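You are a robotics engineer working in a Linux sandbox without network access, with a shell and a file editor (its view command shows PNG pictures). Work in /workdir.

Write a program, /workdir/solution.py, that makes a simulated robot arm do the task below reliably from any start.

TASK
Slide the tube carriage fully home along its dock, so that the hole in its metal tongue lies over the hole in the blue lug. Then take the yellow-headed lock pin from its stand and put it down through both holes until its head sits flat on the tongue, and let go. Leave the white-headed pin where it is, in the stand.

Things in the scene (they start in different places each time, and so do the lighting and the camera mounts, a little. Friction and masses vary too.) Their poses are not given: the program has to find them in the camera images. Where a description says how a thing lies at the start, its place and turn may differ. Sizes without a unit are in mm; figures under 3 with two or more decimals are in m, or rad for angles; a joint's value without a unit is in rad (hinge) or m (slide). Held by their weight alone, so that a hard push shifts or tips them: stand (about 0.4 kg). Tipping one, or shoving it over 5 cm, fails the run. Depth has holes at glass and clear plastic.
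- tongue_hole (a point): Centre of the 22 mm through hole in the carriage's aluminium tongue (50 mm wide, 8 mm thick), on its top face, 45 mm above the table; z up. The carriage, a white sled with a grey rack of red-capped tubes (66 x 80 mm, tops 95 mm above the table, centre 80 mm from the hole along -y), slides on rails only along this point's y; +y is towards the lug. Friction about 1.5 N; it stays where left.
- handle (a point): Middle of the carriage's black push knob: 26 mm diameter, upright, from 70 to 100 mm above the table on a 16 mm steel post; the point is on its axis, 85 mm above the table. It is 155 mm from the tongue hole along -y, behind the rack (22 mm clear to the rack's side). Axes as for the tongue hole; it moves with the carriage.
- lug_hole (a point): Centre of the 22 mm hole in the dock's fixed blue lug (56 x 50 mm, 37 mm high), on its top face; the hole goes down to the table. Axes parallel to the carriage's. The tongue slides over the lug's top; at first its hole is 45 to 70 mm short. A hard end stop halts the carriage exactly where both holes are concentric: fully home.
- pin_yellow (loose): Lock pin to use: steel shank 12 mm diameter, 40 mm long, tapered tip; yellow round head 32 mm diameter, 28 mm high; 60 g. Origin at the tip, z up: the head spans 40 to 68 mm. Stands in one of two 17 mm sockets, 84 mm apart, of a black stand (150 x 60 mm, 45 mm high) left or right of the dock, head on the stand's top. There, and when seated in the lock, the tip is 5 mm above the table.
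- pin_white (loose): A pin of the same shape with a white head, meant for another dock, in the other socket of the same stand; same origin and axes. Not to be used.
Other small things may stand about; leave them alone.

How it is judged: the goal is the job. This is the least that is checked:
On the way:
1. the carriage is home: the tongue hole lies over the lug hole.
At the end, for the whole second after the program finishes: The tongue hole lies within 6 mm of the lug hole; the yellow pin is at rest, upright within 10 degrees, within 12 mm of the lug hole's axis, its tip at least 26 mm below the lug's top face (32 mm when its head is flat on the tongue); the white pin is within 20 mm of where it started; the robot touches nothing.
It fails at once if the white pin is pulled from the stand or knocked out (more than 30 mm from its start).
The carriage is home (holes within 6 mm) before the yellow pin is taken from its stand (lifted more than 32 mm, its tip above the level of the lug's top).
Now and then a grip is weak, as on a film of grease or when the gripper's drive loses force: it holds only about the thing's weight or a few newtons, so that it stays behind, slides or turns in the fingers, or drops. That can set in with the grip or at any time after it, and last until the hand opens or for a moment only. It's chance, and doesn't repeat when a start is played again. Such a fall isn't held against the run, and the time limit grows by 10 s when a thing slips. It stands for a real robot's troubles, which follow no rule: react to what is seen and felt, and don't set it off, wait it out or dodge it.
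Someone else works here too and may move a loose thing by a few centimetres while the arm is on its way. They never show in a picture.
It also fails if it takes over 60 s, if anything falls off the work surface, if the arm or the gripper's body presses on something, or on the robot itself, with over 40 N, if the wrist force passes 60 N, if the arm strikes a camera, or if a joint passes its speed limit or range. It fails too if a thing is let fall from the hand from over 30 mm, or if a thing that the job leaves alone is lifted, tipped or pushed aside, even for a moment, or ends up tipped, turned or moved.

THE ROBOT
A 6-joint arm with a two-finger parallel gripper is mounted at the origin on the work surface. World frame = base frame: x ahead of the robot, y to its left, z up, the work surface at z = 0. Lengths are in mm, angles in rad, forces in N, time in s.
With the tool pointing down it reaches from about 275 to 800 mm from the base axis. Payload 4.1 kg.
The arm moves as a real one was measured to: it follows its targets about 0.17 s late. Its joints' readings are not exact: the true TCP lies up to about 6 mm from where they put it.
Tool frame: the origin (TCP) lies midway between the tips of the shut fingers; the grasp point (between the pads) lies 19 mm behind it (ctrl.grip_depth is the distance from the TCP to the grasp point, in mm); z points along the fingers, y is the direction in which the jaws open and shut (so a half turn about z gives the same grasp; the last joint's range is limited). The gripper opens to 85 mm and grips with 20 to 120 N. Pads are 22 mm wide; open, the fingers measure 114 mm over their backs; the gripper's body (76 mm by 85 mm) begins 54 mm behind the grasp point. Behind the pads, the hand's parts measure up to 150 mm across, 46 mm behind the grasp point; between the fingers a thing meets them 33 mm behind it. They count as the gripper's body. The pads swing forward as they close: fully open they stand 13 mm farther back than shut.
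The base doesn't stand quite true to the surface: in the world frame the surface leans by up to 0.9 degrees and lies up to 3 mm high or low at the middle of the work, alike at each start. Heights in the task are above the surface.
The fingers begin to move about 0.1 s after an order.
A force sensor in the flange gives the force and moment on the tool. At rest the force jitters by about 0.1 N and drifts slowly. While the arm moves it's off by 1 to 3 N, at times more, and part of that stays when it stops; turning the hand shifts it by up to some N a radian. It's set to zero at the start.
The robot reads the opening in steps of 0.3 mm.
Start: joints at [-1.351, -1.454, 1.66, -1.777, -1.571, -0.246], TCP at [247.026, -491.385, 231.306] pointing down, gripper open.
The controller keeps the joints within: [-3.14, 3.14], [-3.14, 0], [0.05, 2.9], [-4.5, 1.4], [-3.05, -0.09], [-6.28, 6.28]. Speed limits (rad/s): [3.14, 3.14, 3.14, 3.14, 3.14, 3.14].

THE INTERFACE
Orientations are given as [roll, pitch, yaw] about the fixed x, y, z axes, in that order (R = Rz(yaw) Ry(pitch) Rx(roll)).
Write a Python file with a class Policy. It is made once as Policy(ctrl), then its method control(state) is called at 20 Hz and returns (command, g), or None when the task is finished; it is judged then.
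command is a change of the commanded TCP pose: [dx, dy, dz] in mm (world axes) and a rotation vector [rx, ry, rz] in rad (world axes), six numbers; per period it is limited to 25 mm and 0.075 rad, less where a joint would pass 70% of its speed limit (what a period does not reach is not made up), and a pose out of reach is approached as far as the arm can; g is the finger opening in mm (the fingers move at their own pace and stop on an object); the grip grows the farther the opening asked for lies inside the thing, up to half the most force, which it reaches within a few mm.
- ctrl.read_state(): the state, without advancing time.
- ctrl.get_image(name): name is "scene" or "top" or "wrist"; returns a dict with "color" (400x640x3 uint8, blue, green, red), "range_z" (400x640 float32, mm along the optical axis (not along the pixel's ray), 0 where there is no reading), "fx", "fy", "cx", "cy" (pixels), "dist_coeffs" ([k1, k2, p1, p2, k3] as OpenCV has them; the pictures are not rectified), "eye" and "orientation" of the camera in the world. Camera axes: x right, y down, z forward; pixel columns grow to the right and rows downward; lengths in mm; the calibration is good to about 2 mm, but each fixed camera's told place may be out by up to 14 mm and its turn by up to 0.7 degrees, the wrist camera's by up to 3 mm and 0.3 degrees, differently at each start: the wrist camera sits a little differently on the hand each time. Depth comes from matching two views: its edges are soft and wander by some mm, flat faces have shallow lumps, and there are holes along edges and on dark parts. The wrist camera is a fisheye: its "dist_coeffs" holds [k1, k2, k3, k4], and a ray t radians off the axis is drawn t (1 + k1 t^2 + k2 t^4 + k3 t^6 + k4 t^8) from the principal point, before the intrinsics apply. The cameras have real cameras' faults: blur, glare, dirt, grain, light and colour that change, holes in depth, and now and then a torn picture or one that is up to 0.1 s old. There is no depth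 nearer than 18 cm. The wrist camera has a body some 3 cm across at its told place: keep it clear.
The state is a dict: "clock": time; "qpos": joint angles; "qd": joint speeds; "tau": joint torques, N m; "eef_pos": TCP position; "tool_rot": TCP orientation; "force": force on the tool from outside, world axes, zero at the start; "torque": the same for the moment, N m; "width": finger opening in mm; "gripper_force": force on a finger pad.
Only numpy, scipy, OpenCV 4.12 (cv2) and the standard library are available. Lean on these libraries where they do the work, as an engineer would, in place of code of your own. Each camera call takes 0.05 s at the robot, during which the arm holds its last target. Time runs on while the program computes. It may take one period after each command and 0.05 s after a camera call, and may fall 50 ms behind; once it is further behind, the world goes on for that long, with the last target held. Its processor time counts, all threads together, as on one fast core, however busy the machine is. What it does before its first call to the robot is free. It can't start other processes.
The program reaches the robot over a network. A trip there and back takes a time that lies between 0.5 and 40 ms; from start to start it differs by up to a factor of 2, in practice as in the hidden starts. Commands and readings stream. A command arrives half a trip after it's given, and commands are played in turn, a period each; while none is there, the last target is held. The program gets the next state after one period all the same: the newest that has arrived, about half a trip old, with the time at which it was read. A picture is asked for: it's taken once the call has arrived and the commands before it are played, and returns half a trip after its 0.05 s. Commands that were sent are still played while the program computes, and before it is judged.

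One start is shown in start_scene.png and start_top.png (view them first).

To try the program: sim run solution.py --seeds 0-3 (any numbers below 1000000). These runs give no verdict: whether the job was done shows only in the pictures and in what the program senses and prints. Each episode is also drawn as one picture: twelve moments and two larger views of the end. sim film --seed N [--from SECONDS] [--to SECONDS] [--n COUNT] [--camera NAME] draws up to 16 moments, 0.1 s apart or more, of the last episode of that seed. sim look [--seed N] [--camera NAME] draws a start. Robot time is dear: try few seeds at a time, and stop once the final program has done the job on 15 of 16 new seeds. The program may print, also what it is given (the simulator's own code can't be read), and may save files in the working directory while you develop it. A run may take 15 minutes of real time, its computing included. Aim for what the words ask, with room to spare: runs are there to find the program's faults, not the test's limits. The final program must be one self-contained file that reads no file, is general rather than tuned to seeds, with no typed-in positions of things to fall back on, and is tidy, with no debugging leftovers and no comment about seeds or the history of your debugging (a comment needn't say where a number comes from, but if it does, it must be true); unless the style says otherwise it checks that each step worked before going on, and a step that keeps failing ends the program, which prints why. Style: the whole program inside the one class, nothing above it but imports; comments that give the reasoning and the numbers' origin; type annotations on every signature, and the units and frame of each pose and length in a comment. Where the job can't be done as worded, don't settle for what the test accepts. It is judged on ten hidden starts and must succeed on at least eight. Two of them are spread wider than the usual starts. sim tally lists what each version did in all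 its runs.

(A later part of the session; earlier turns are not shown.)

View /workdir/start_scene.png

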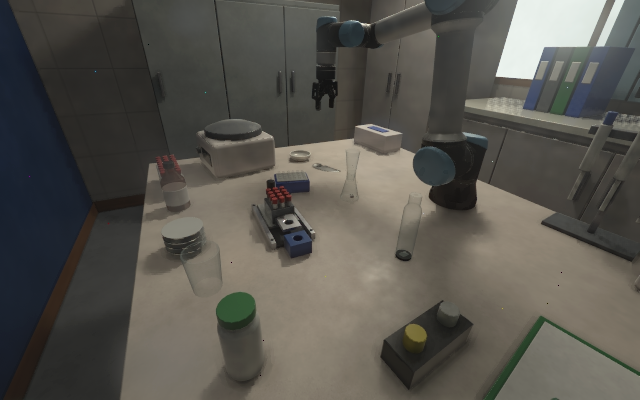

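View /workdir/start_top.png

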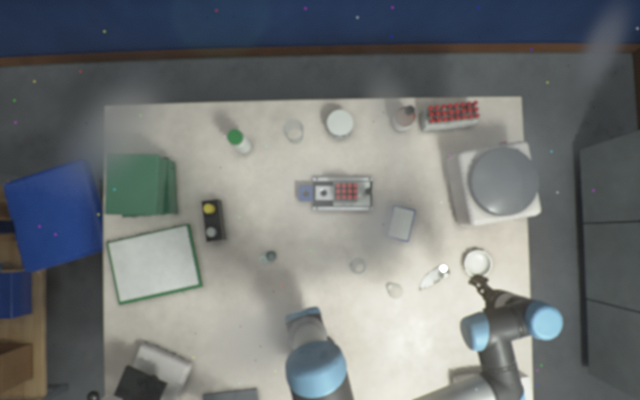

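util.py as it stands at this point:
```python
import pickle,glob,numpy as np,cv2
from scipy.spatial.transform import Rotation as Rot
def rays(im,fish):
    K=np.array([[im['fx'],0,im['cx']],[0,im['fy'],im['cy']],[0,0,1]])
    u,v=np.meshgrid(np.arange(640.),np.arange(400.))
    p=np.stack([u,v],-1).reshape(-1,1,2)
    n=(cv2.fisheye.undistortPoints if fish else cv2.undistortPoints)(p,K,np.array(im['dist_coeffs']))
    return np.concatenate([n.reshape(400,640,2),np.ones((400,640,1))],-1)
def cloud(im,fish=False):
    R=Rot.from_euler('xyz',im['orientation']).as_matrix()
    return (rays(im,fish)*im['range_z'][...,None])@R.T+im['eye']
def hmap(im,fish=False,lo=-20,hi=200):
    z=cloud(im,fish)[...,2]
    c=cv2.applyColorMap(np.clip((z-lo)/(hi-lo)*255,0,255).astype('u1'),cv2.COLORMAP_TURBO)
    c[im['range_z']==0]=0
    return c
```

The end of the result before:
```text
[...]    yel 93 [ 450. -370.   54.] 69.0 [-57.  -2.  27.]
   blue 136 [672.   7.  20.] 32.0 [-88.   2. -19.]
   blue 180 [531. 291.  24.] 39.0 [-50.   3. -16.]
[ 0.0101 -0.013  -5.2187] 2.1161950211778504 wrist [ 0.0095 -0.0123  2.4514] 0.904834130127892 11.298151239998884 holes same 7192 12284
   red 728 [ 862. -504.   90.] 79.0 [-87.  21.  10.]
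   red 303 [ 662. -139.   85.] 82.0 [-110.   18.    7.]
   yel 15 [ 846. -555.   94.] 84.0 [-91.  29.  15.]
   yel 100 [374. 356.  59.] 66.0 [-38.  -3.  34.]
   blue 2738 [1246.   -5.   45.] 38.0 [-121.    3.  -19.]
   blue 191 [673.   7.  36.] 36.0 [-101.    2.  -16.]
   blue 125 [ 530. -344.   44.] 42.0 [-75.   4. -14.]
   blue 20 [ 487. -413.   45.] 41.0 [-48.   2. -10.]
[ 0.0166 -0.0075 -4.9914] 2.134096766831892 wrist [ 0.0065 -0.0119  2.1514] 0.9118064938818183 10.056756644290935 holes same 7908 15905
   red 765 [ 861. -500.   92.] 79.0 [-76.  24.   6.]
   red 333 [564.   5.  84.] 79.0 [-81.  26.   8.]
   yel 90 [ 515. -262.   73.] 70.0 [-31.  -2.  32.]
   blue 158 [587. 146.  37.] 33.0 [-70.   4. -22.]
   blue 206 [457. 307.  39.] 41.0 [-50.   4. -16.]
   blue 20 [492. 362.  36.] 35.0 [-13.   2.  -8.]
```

```bash
cd /workdir; cat > probe1.py <<'E'
import pickle, numpy as np, cv2, time
from scipy.spatial.transform import Rotation as Rot
def cloud(im):
    K=np.array([[im['fx'],0,im['cx']],[0,im['fy'],im['cy']],[0,0,1]])
    u,v=np.meshgrid(np.arange(640.),np.arange(400.))
    n=cv2.undistortPoints(np.stack([u,v],-1).reshape(-1,1,2),K,np.array(im['dist_coeffs']))
    r=np.concatenate([n.reshape(400,640,2),np.ones((400,640,1))],-1)
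    return (r*im['range_z'][...,None])@Rot.from_euler('xyz',im['orientation']).as_matrix().T+im['eye']
def plane(P):
    Q=P[(np.abs(P[:,2])<35)][::7]
    A=np.c_[Q[:,:2],np.ones(len(Q))];c=np.array([0,0,np.median(Q[:,2])])
    for t in (15,8,5,4):
        k=np.abs(A@c-Q[:,2])<t;c=np.linalg.lstsq(A[k],Q[k,2],rcond=None)[0]
    return c
class Policy:
    def __init__(s, ctrl):
        s.c=ctrl; s.gen=s.run(); s.g=85.; s.shots=[]; s.log=[]
    def control(s, st):
        s.st=st; s.log.append((st,getattr(s,'p',None)))
        try: return next(s.gen), s.g
        except StopIteration:
            pickle.dump((s.shots,s.log),open(f'/workdir/data/s1_{time.time():.3f}.pkl','wb')); return None
    def move(s,p,yaw,v=350):
        R=Rot.from_euler('xyz',[np.pi,0,yaw]); rv=(R*s.R.inv()).as_rotvec(); d=np.array(p)-s.p
        n=int(max(np.linalg.norm(d)/v,np.linalg.norm(rv)/0.9,0.4)*20)+1
        w=np.diff(0.5-0.5*np.cos(np.linspace(0,np.pi,n+1)))
        for k in w:
            s.p=s.p+d*k
            yield np.r_[d*k,rv*k]
        s.R=R
    def shot(s,name):
        for _ in range(9): yield np.zeros(6)
        s.shots.append((name,s.c.get_image('wrist'),s.c.get_image('wrist'),s.st)); print(name,s.st['clock'],(s.st['eef_pos']-s.p).round(2))
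    def run(s):
        s.p=s.st['eef_pos'].copy(); s.R=Rot.from_euler('xyz',s.st['tool_rot'])
        im=s.c.get_image('top');P=cloud(im);ok=im['range_z']>0
        c=plane(P[ok]);h=P[...,2]-P[...,0]*c[0]-P[...,1]*c[1]-c[2]
        lab=cv2.cvtColor(im['color'],cv2.COLOR_BGR2LAB).astype(float)
        lab-=np.median(lab[ok&(abs(h)<5)],0)
        def blobs(m):
            n,l,st,_=cv2.connectedComponentsWithStats((m&ok).astype('u1'))
            return [(st[i,4],P[l==i].mean(0)) for i in range(1,n) if st[i,4]>50]
        red=[b for a,b in blobs((lab[...,1]>7)&(h>65)&(h<120)) if 200<a<450][0]
        yel=[b for a,b in blobs((lab[...,2]>18)&(lab[...,1]<8)&(h>50)&(h<90))][0]
        blue=min([b for a,b in blobs((lab[...,2]<-6)&(h>25)&(h<50))],key=lambda b:np.linalg.norm(b-red))
        u=(blue-red)[:2];u/=np.linalg.norm(u);yaw=np.arctan2(-u[1],-u[0])
        print(red,yel,blue)
        yield from s.move(s.p+[0,0,40],-1.105)
        yield from s.move([*(red[:2]+u*10),270],yaw)
        yield from s.move([*(red[:2]+u*10),200],yaw); yield from s.shot('dock200')
        yield from s.move([*(red[:2]+u*10),150],yaw); yield from s.shot('dock150')
        yield from s.move([*(blue[:2]-u*10),130],yaw); yield from s.shot('lug130')
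        yield from s.move([*(blue[:2]-u*10),130],yaw+1.57); 
        yield from s.move([*(blue[:2]-u*10),130],yaw+3.14); yield from s.shot('lug130r')
        yield from s.move([*(blue[:2]-u*10),220],yaw+3.14)
        yield from s.move([*yel[:2],220],0)
        yield from s.move([*yel[:2],160],0); yield from s.shot('pin160')
        yield from s.move([*yel[:2],110],0); yield from s.shot('pin110')
E
sim run probe1.py --seeds 2-4; python3 -c "
from util import *
for k,f in enumerate(sorted(glob.glob('data/s1*'))):
    S,L=pickle.load(open(f,'rb'))
    cv2.imwrite(f'pics/w{k}.png',np.vstack([np.hstack([fn(s[1]) for s in S[i:i+3]]) for i in (0,3) for fn in (lambda i:i['color'],lambda i:hmap(i,True,-10,110))]))
"
```

View /workdir/pics/w0.png

View /workdir/pics/w1.png

View /workdir/pics/w2.png

```text
seed 2: ran (14.32 s, 0.12 s of it while the program computed)
  peaks (forces smoothed over 0.04 s; joint_speed as a share of its limit): {'wrist_N': 1.93, 'joint_speed': 0.59}
  printed:
    [ 458.67011688 -139.16553396   94.18513151] [ 492.94294341 -333.90405985   84.14892846] [490.82024814  -9.77878798  49.21851572]
    dock200 2.775 [-2.52 -4.25  0.14]
    dock150 3.8 [-2.52 -4.25  0.11]
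    lug130 4.825 [-2.56 -4.45  0.05]
    lug130r 8.9 [-2.52 -4.25  0.01]
    pin160 11.875 [-2.52 -4.25  0.12]
    pin110 12.9 [-2.52 -4.25  0.1 ]
seed 3: ran (14.88 s, 0.12 s of it while the program computed)
  peaks (forces smoothed over 0.04 s; joint_speed as a share of its limit): {'wrist_N': 1.89, 'joint_speed': 0.46}
  printed:
    [ 556.26124215 -100.41076673   88.90006548] [ 530.52542046 -375.29493571   80.31705603] [550.75766305  28.9756897   40.44844909]
    dock200 2.9833 [-7.53 -9.76  0.17]
    dock150 4.0167 [-7.53 -9.76  0.12]
    lug130 5.0417 [-7.51 -9.98  0.07]
    lug130r 9.125 [-7.52 -9.77  0.03]
    pin160 12.4083 [-7.53 -9.76  0.14]
    pin110 13.4417 [-7.53 -9.76  0.12]
seed 4: ran (14.67 s, 0.12 s of it while the program computed)
  peaks (forces smoothed over 0.04 s; joint_speed as a share of its limit): {'wrist_N': 1.92, 'joint_speed': 0.52}
  printed:
    [ 638.27970788 -120.86086296   68.96758423] [ 450.16786813 -371.02511567   54.351633  ] [672.38941129   6.0965341   21.14407485]
    dock200 3.125 [-6.83 -6.58  0.14]
    dock150 4.15 [-6.83 -6.59  0.1 ]
    lug130 5.175 [-6.87 -6.77  0.05]
    lug130r 9.25 [-6.82 -6.59  0.02]
    pin160 12.225 [-6.83 -6.58  0.12]
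    pin110 13.25 [-6.83 -6.58  0.1 ]
seed 2 drawn, picture: /workdir/pics/film_11_2.png
seed 3 drawn, picture: /workdir/pics/film_11_3.png
seed 4 drawn, picture: /workdir/pics/film_11_4.png
3 run
```

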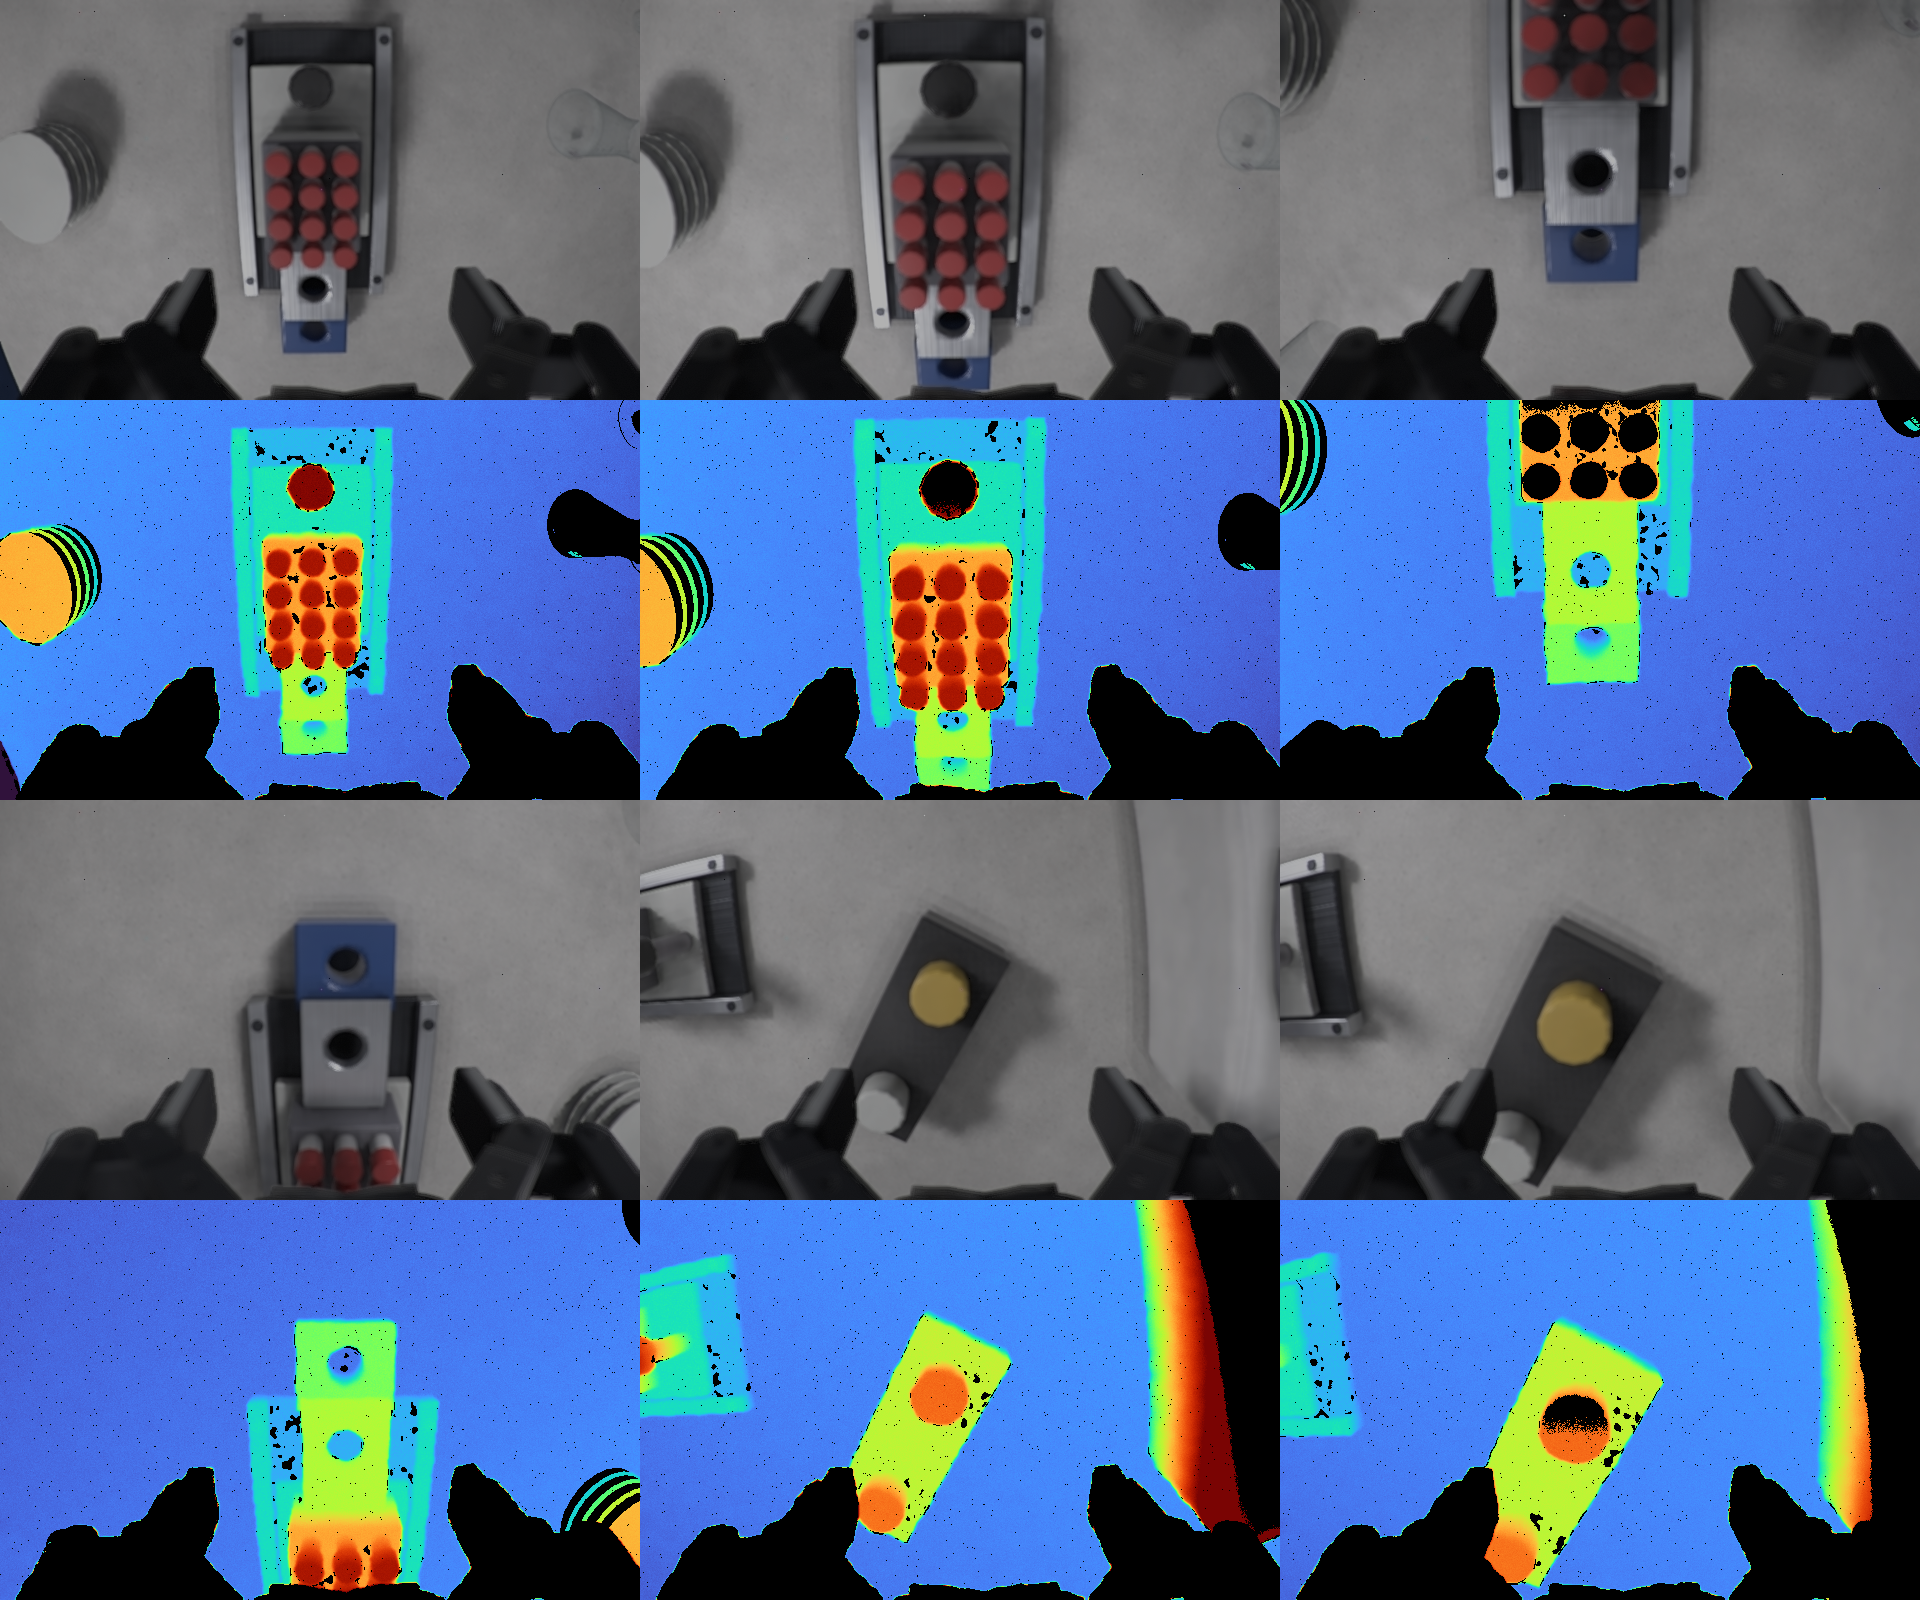

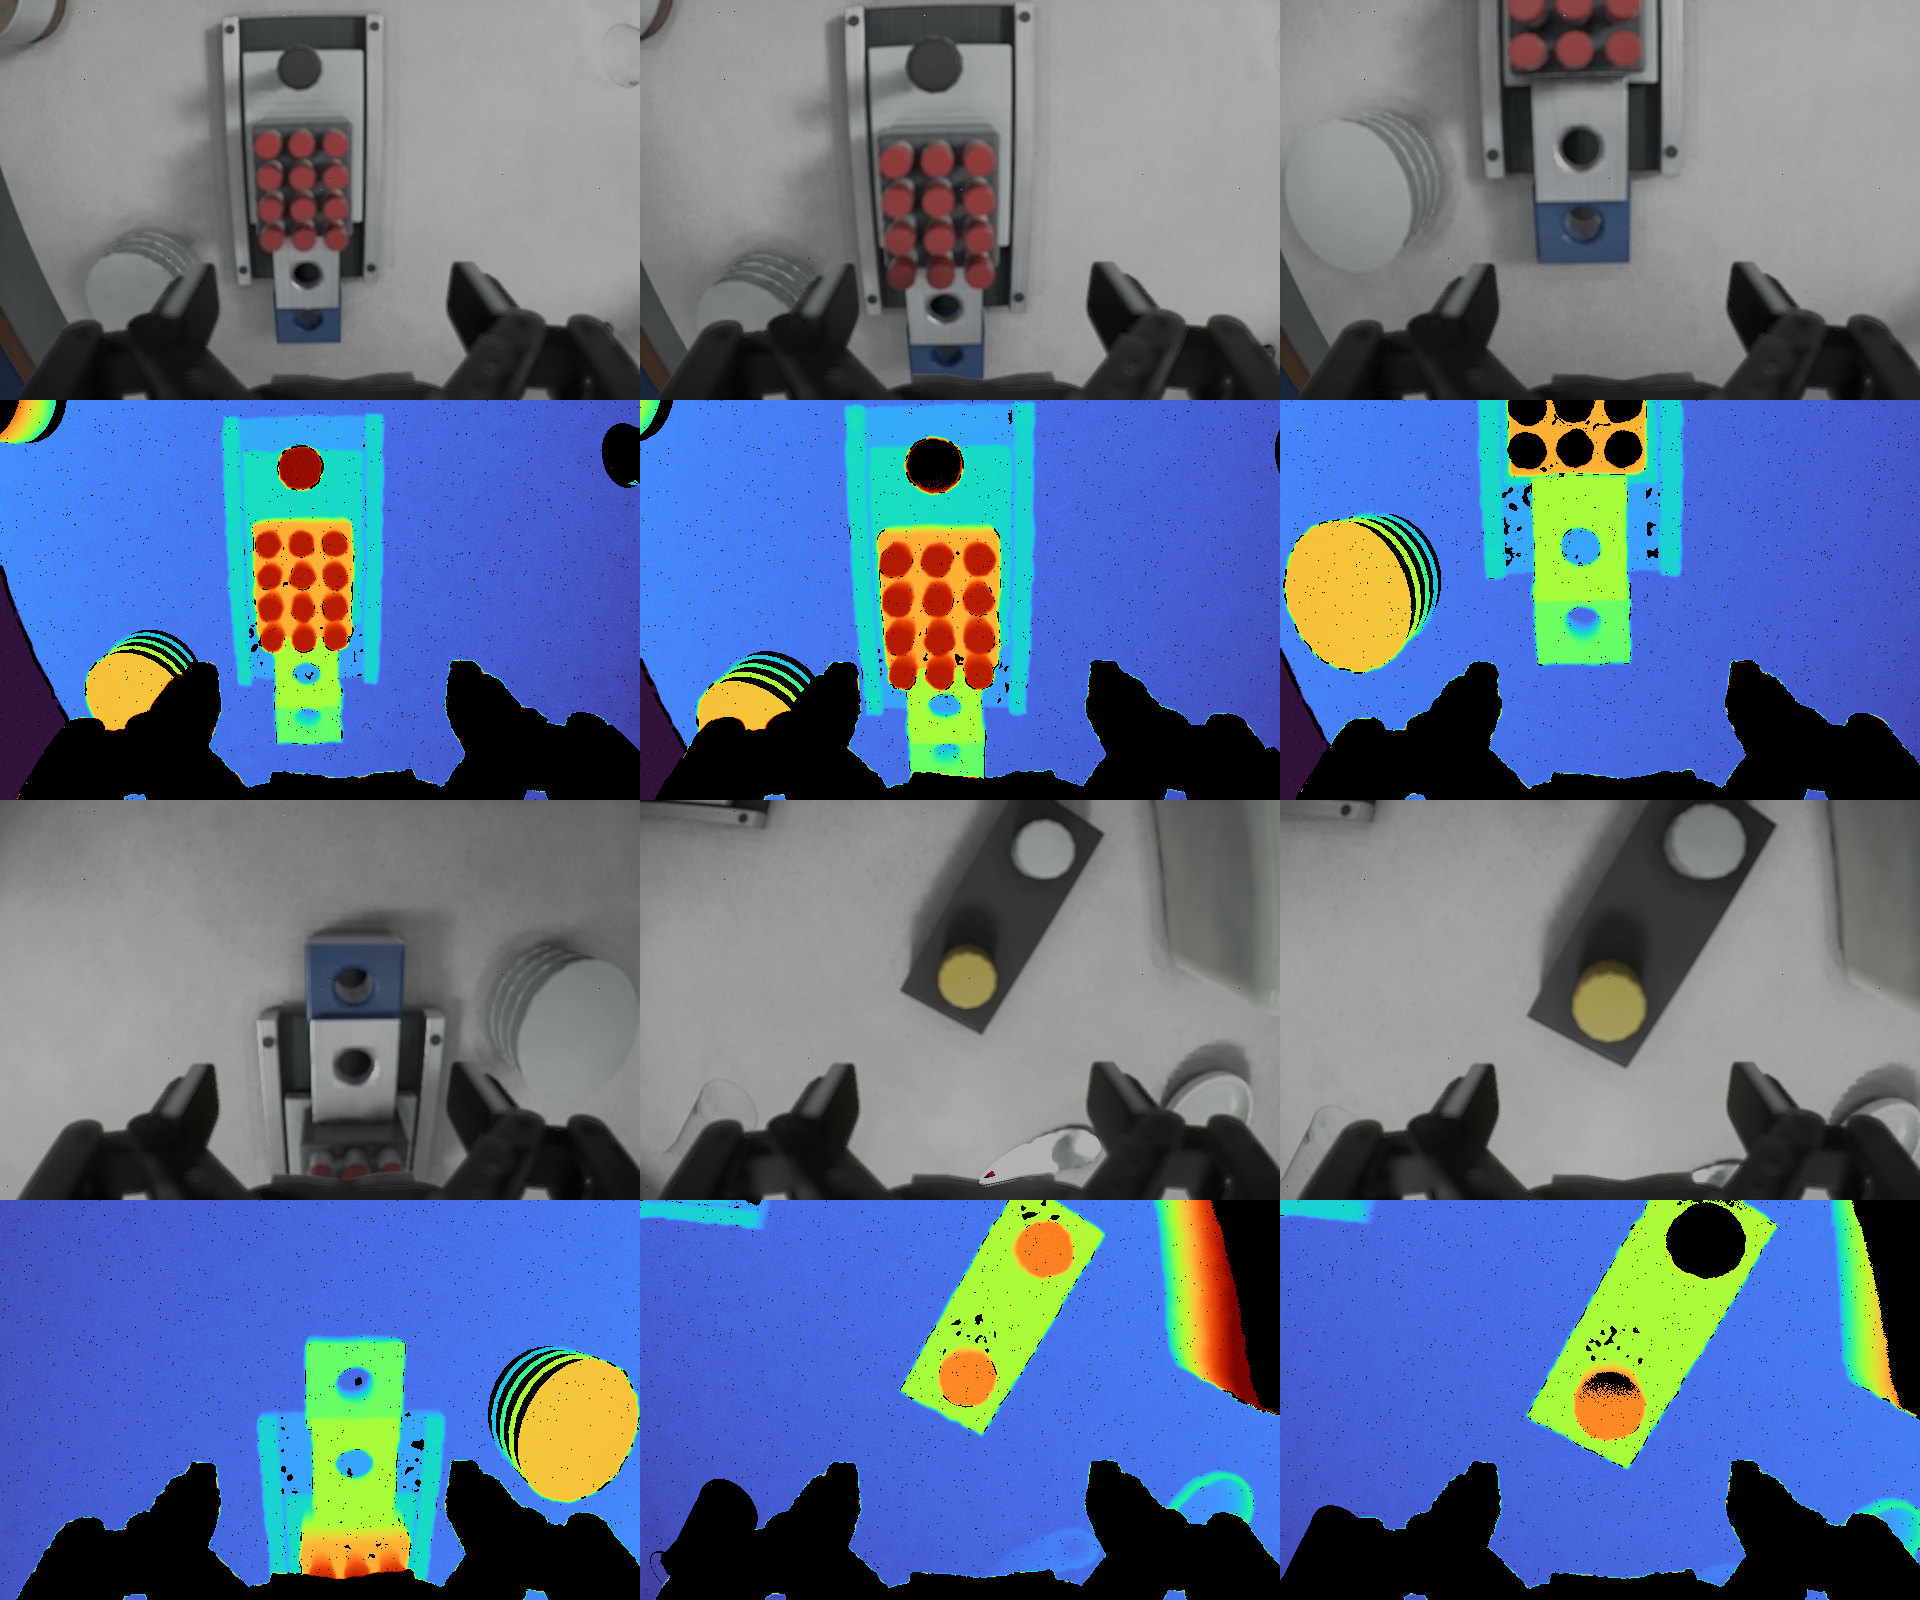

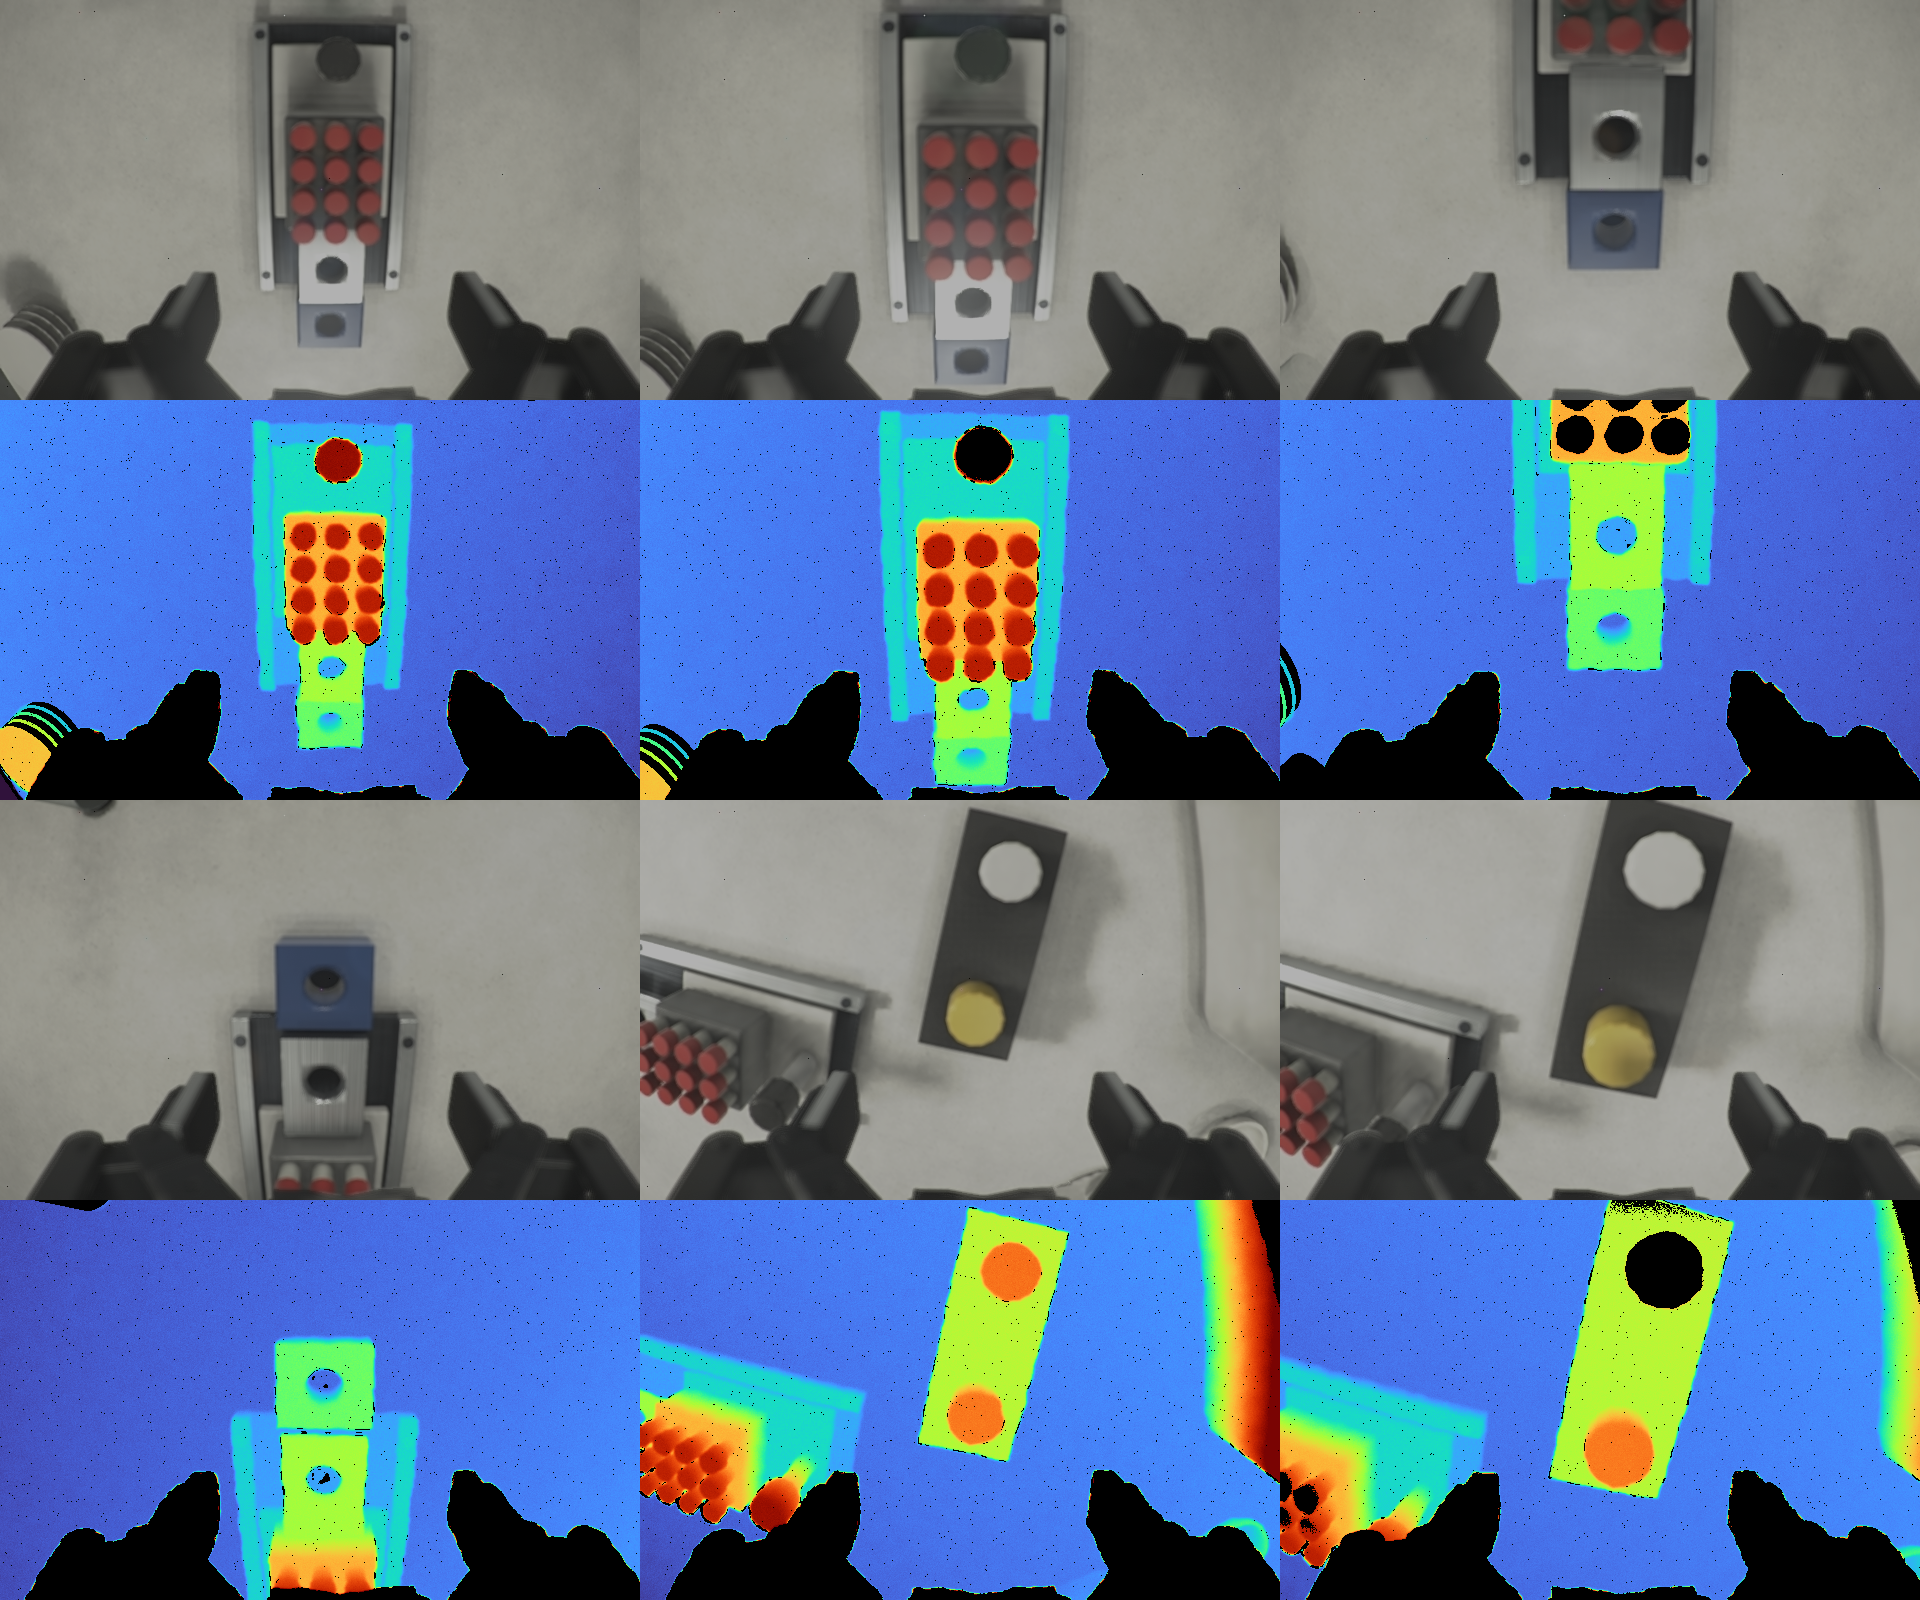

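```bash
cd /workdir; cat > t2.py <<'E'
from util import *
def plane(P):
    Q=P[(np.abs(P[:,2])<25)][::17]
    A=np.c_[Q[:,:2],np.ones(len(Q))];c=np.array([0,0,np.percentile(Q[:,2],40)])
    for t in (10,5,3,2):
        k=np.abs(A@c-Q[:,2])<t;c=np.linalg.lstsq(A[k],Q[k,2],rcond=None)[0]
    return c
def rect(im,h,c,ctr,yaw,H,half=70,res=.5):
    g=np.arange(-half,half+res,res);a,b=np.meshgrid(g,g)
    X=ctr[0]+a*np.cos(yaw)-b*np.sin(yaw);Y=ctr[1]+a*np.sin(yaw)+b*np.cos(yaw);Z=H+c[0]*X+c[1]*Y+c[2]
    R=Rot.from_euler('xyz',im['orientation']).as_matrix()
    q=(np.stack([X,Y,Z],-1)-im['eye'])@R
    K=np.array([[im['fx'],0,im['cx']],[0,im['fy'],im['cy']],[0,0,1]])
    uv=cv2.fisheye.distortPoints((q[...,:2]/q[...,2:]).reshape(-1,1,2),K,im['dist_coeffs']).reshape(len(g),len(g),2).astype('f4')
    hh=cv2.remap(h.astype('f4'),uv,None,cv2.INTER_NEAREST)
    col=cv2.remap(im['color'],uv,None,cv2.INTER_LINEAR)
    hc=cv2.applyColorMap(np.clip((hh-H+10)/20*255,0,255).astype('u1'),cv2.COLORMAP_TURBO)
    return np.hstack([cv2.convertScaleAbs(col,alpha=1.4),hc])
rows=[]
for f in sorted(glob.glob('data/s1*')):
    S,L=pickle.load(open(f,'rb'));row=[]
    for nm,im,im2,st in S:
        P=cloud(im,True);ok=im['range_z']>0;c=plane(P[ok]);h=np.where(ok,P[...,2]-P[...,0]*c[0]-P[...,1]*c[1]-c[2],-99)
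        hs=[np.median(h[abs(h-t)<4]).round(1) if (abs(h-t)<4).sum()>300 else None for t in (37,45,73,100)]
        print(nm,c[:2].round(4),(c@[*S[2][3]['eef_pos'][:2],1]).round(1),(c@[*st['eef_pos'][:2],1]).round(1),hs)
        if nm in('dock200','lug130','lug130r'):
            y=S[2][3]['tool_rot'][2]
            row.append(rect(im,h,c,S[2][3]['eef_pos'][:2]+30*np.array([np.cos(y),np.sin(y)]),y,45))
    rows.append(np.hstack(row))
cv2.imwrite('pics/a.png',np.vstack(rows))
E
python3 t2.py
```

View /workdir/pics/a.png

```text
dock200 [ 0.0158 -0.0088] 7.3 8.3 [np.float64(36.9), np.float64(44.9), np.float64(72.6), np.float64(99.8)]
dock150 [ 0.0158 -0.009 ] 7.2 8.3 [np.float64(37.0), np.float64(44.9), np.float64(72.6), np.float64(96.4)]
lug130 [ 0.0163 -0.0077] 7.4 7.4 [np.float64(36.9), np.float64(45.0), np.float64(71.4), None]
lug130r [ 0.0132 -0.0107] 7.3 7.3 [np.float64(37.0), np.float64(45.0), np.float64(72.5), None]
pin160 [ 0.0111 -0.011 ] 6.6 10.7 [np.float64(37.0), np.float64(45.1), np.float64(73.0), np.float64(99.8)]
pin110 [ 0.011  -0.0112] 6.5 10.7 [np.float64(37.1), np.float64(45.0), np.float64(72.9), None]
dock200 [ 0.0152 -0.009 ] 5.2 5.8 [np.float64(37.0), np.float64(45.0), np.float64(72.0), np.float64(99.7)]
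dock150 [ 0.0154 -0.0086] 5.3 5.8 [np.float64(36.9), np.float64(45.0), np.float64(72.6), np.float64(96.3)]
lug130 [ 0.0158 -0.0078] 5.4 5.4 [np.float64(37.0), np.float64(45.0), np.float64(71.1), None]
lug130r [ 0.0142 -0.0107] 5.4 5.4 [np.float64(37.0), np.float64(45.0), np.float64(72.7), None]
pin160 [ 0.0102 -0.0126] 3.3 5.7 [np.float64(37.2), np.float64(45.1), np.float64(73.1), np.float64(99.8)]
pin110 [ 0.0105 -0.0126] 3.3 5.6 [np.float64(37.2), np.float64(45.1), np.float64(73.1), None]
dock200 [ 0.0106 -0.0106] 5.3 6.1 [np.float64(36.8), np.float64(44.9), np.float64(72.6), np.float64(99.7)]
dock150 [ 0.0106 -0.0104] 5.2 6.0 [np.float64(36.9), np.float64(44.9), np.float64(72.6), np.float64(96.3)]
lug130 [ 0.0114 -0.0091] 5.5 5.5 [np.float64(36.9), np.float64(44.9), None, None]
lug130r [ 0.0172 -0.0102] 5.4 5.4 [np.float64(36.9), np.float64(44.9), np.float64(72.7), None]
pin160 [ 0.0126 -0.0155] 3.5 8.5 [np.float64(37.2), np.float64(45.0), np.float64(72.9), np.float64(99.6)]
pin110 [ 0.0125 -0.0156] 3.4 8.4 [np.float64(37.1), np.float64(45.0), np.float64(72.9), None]
```

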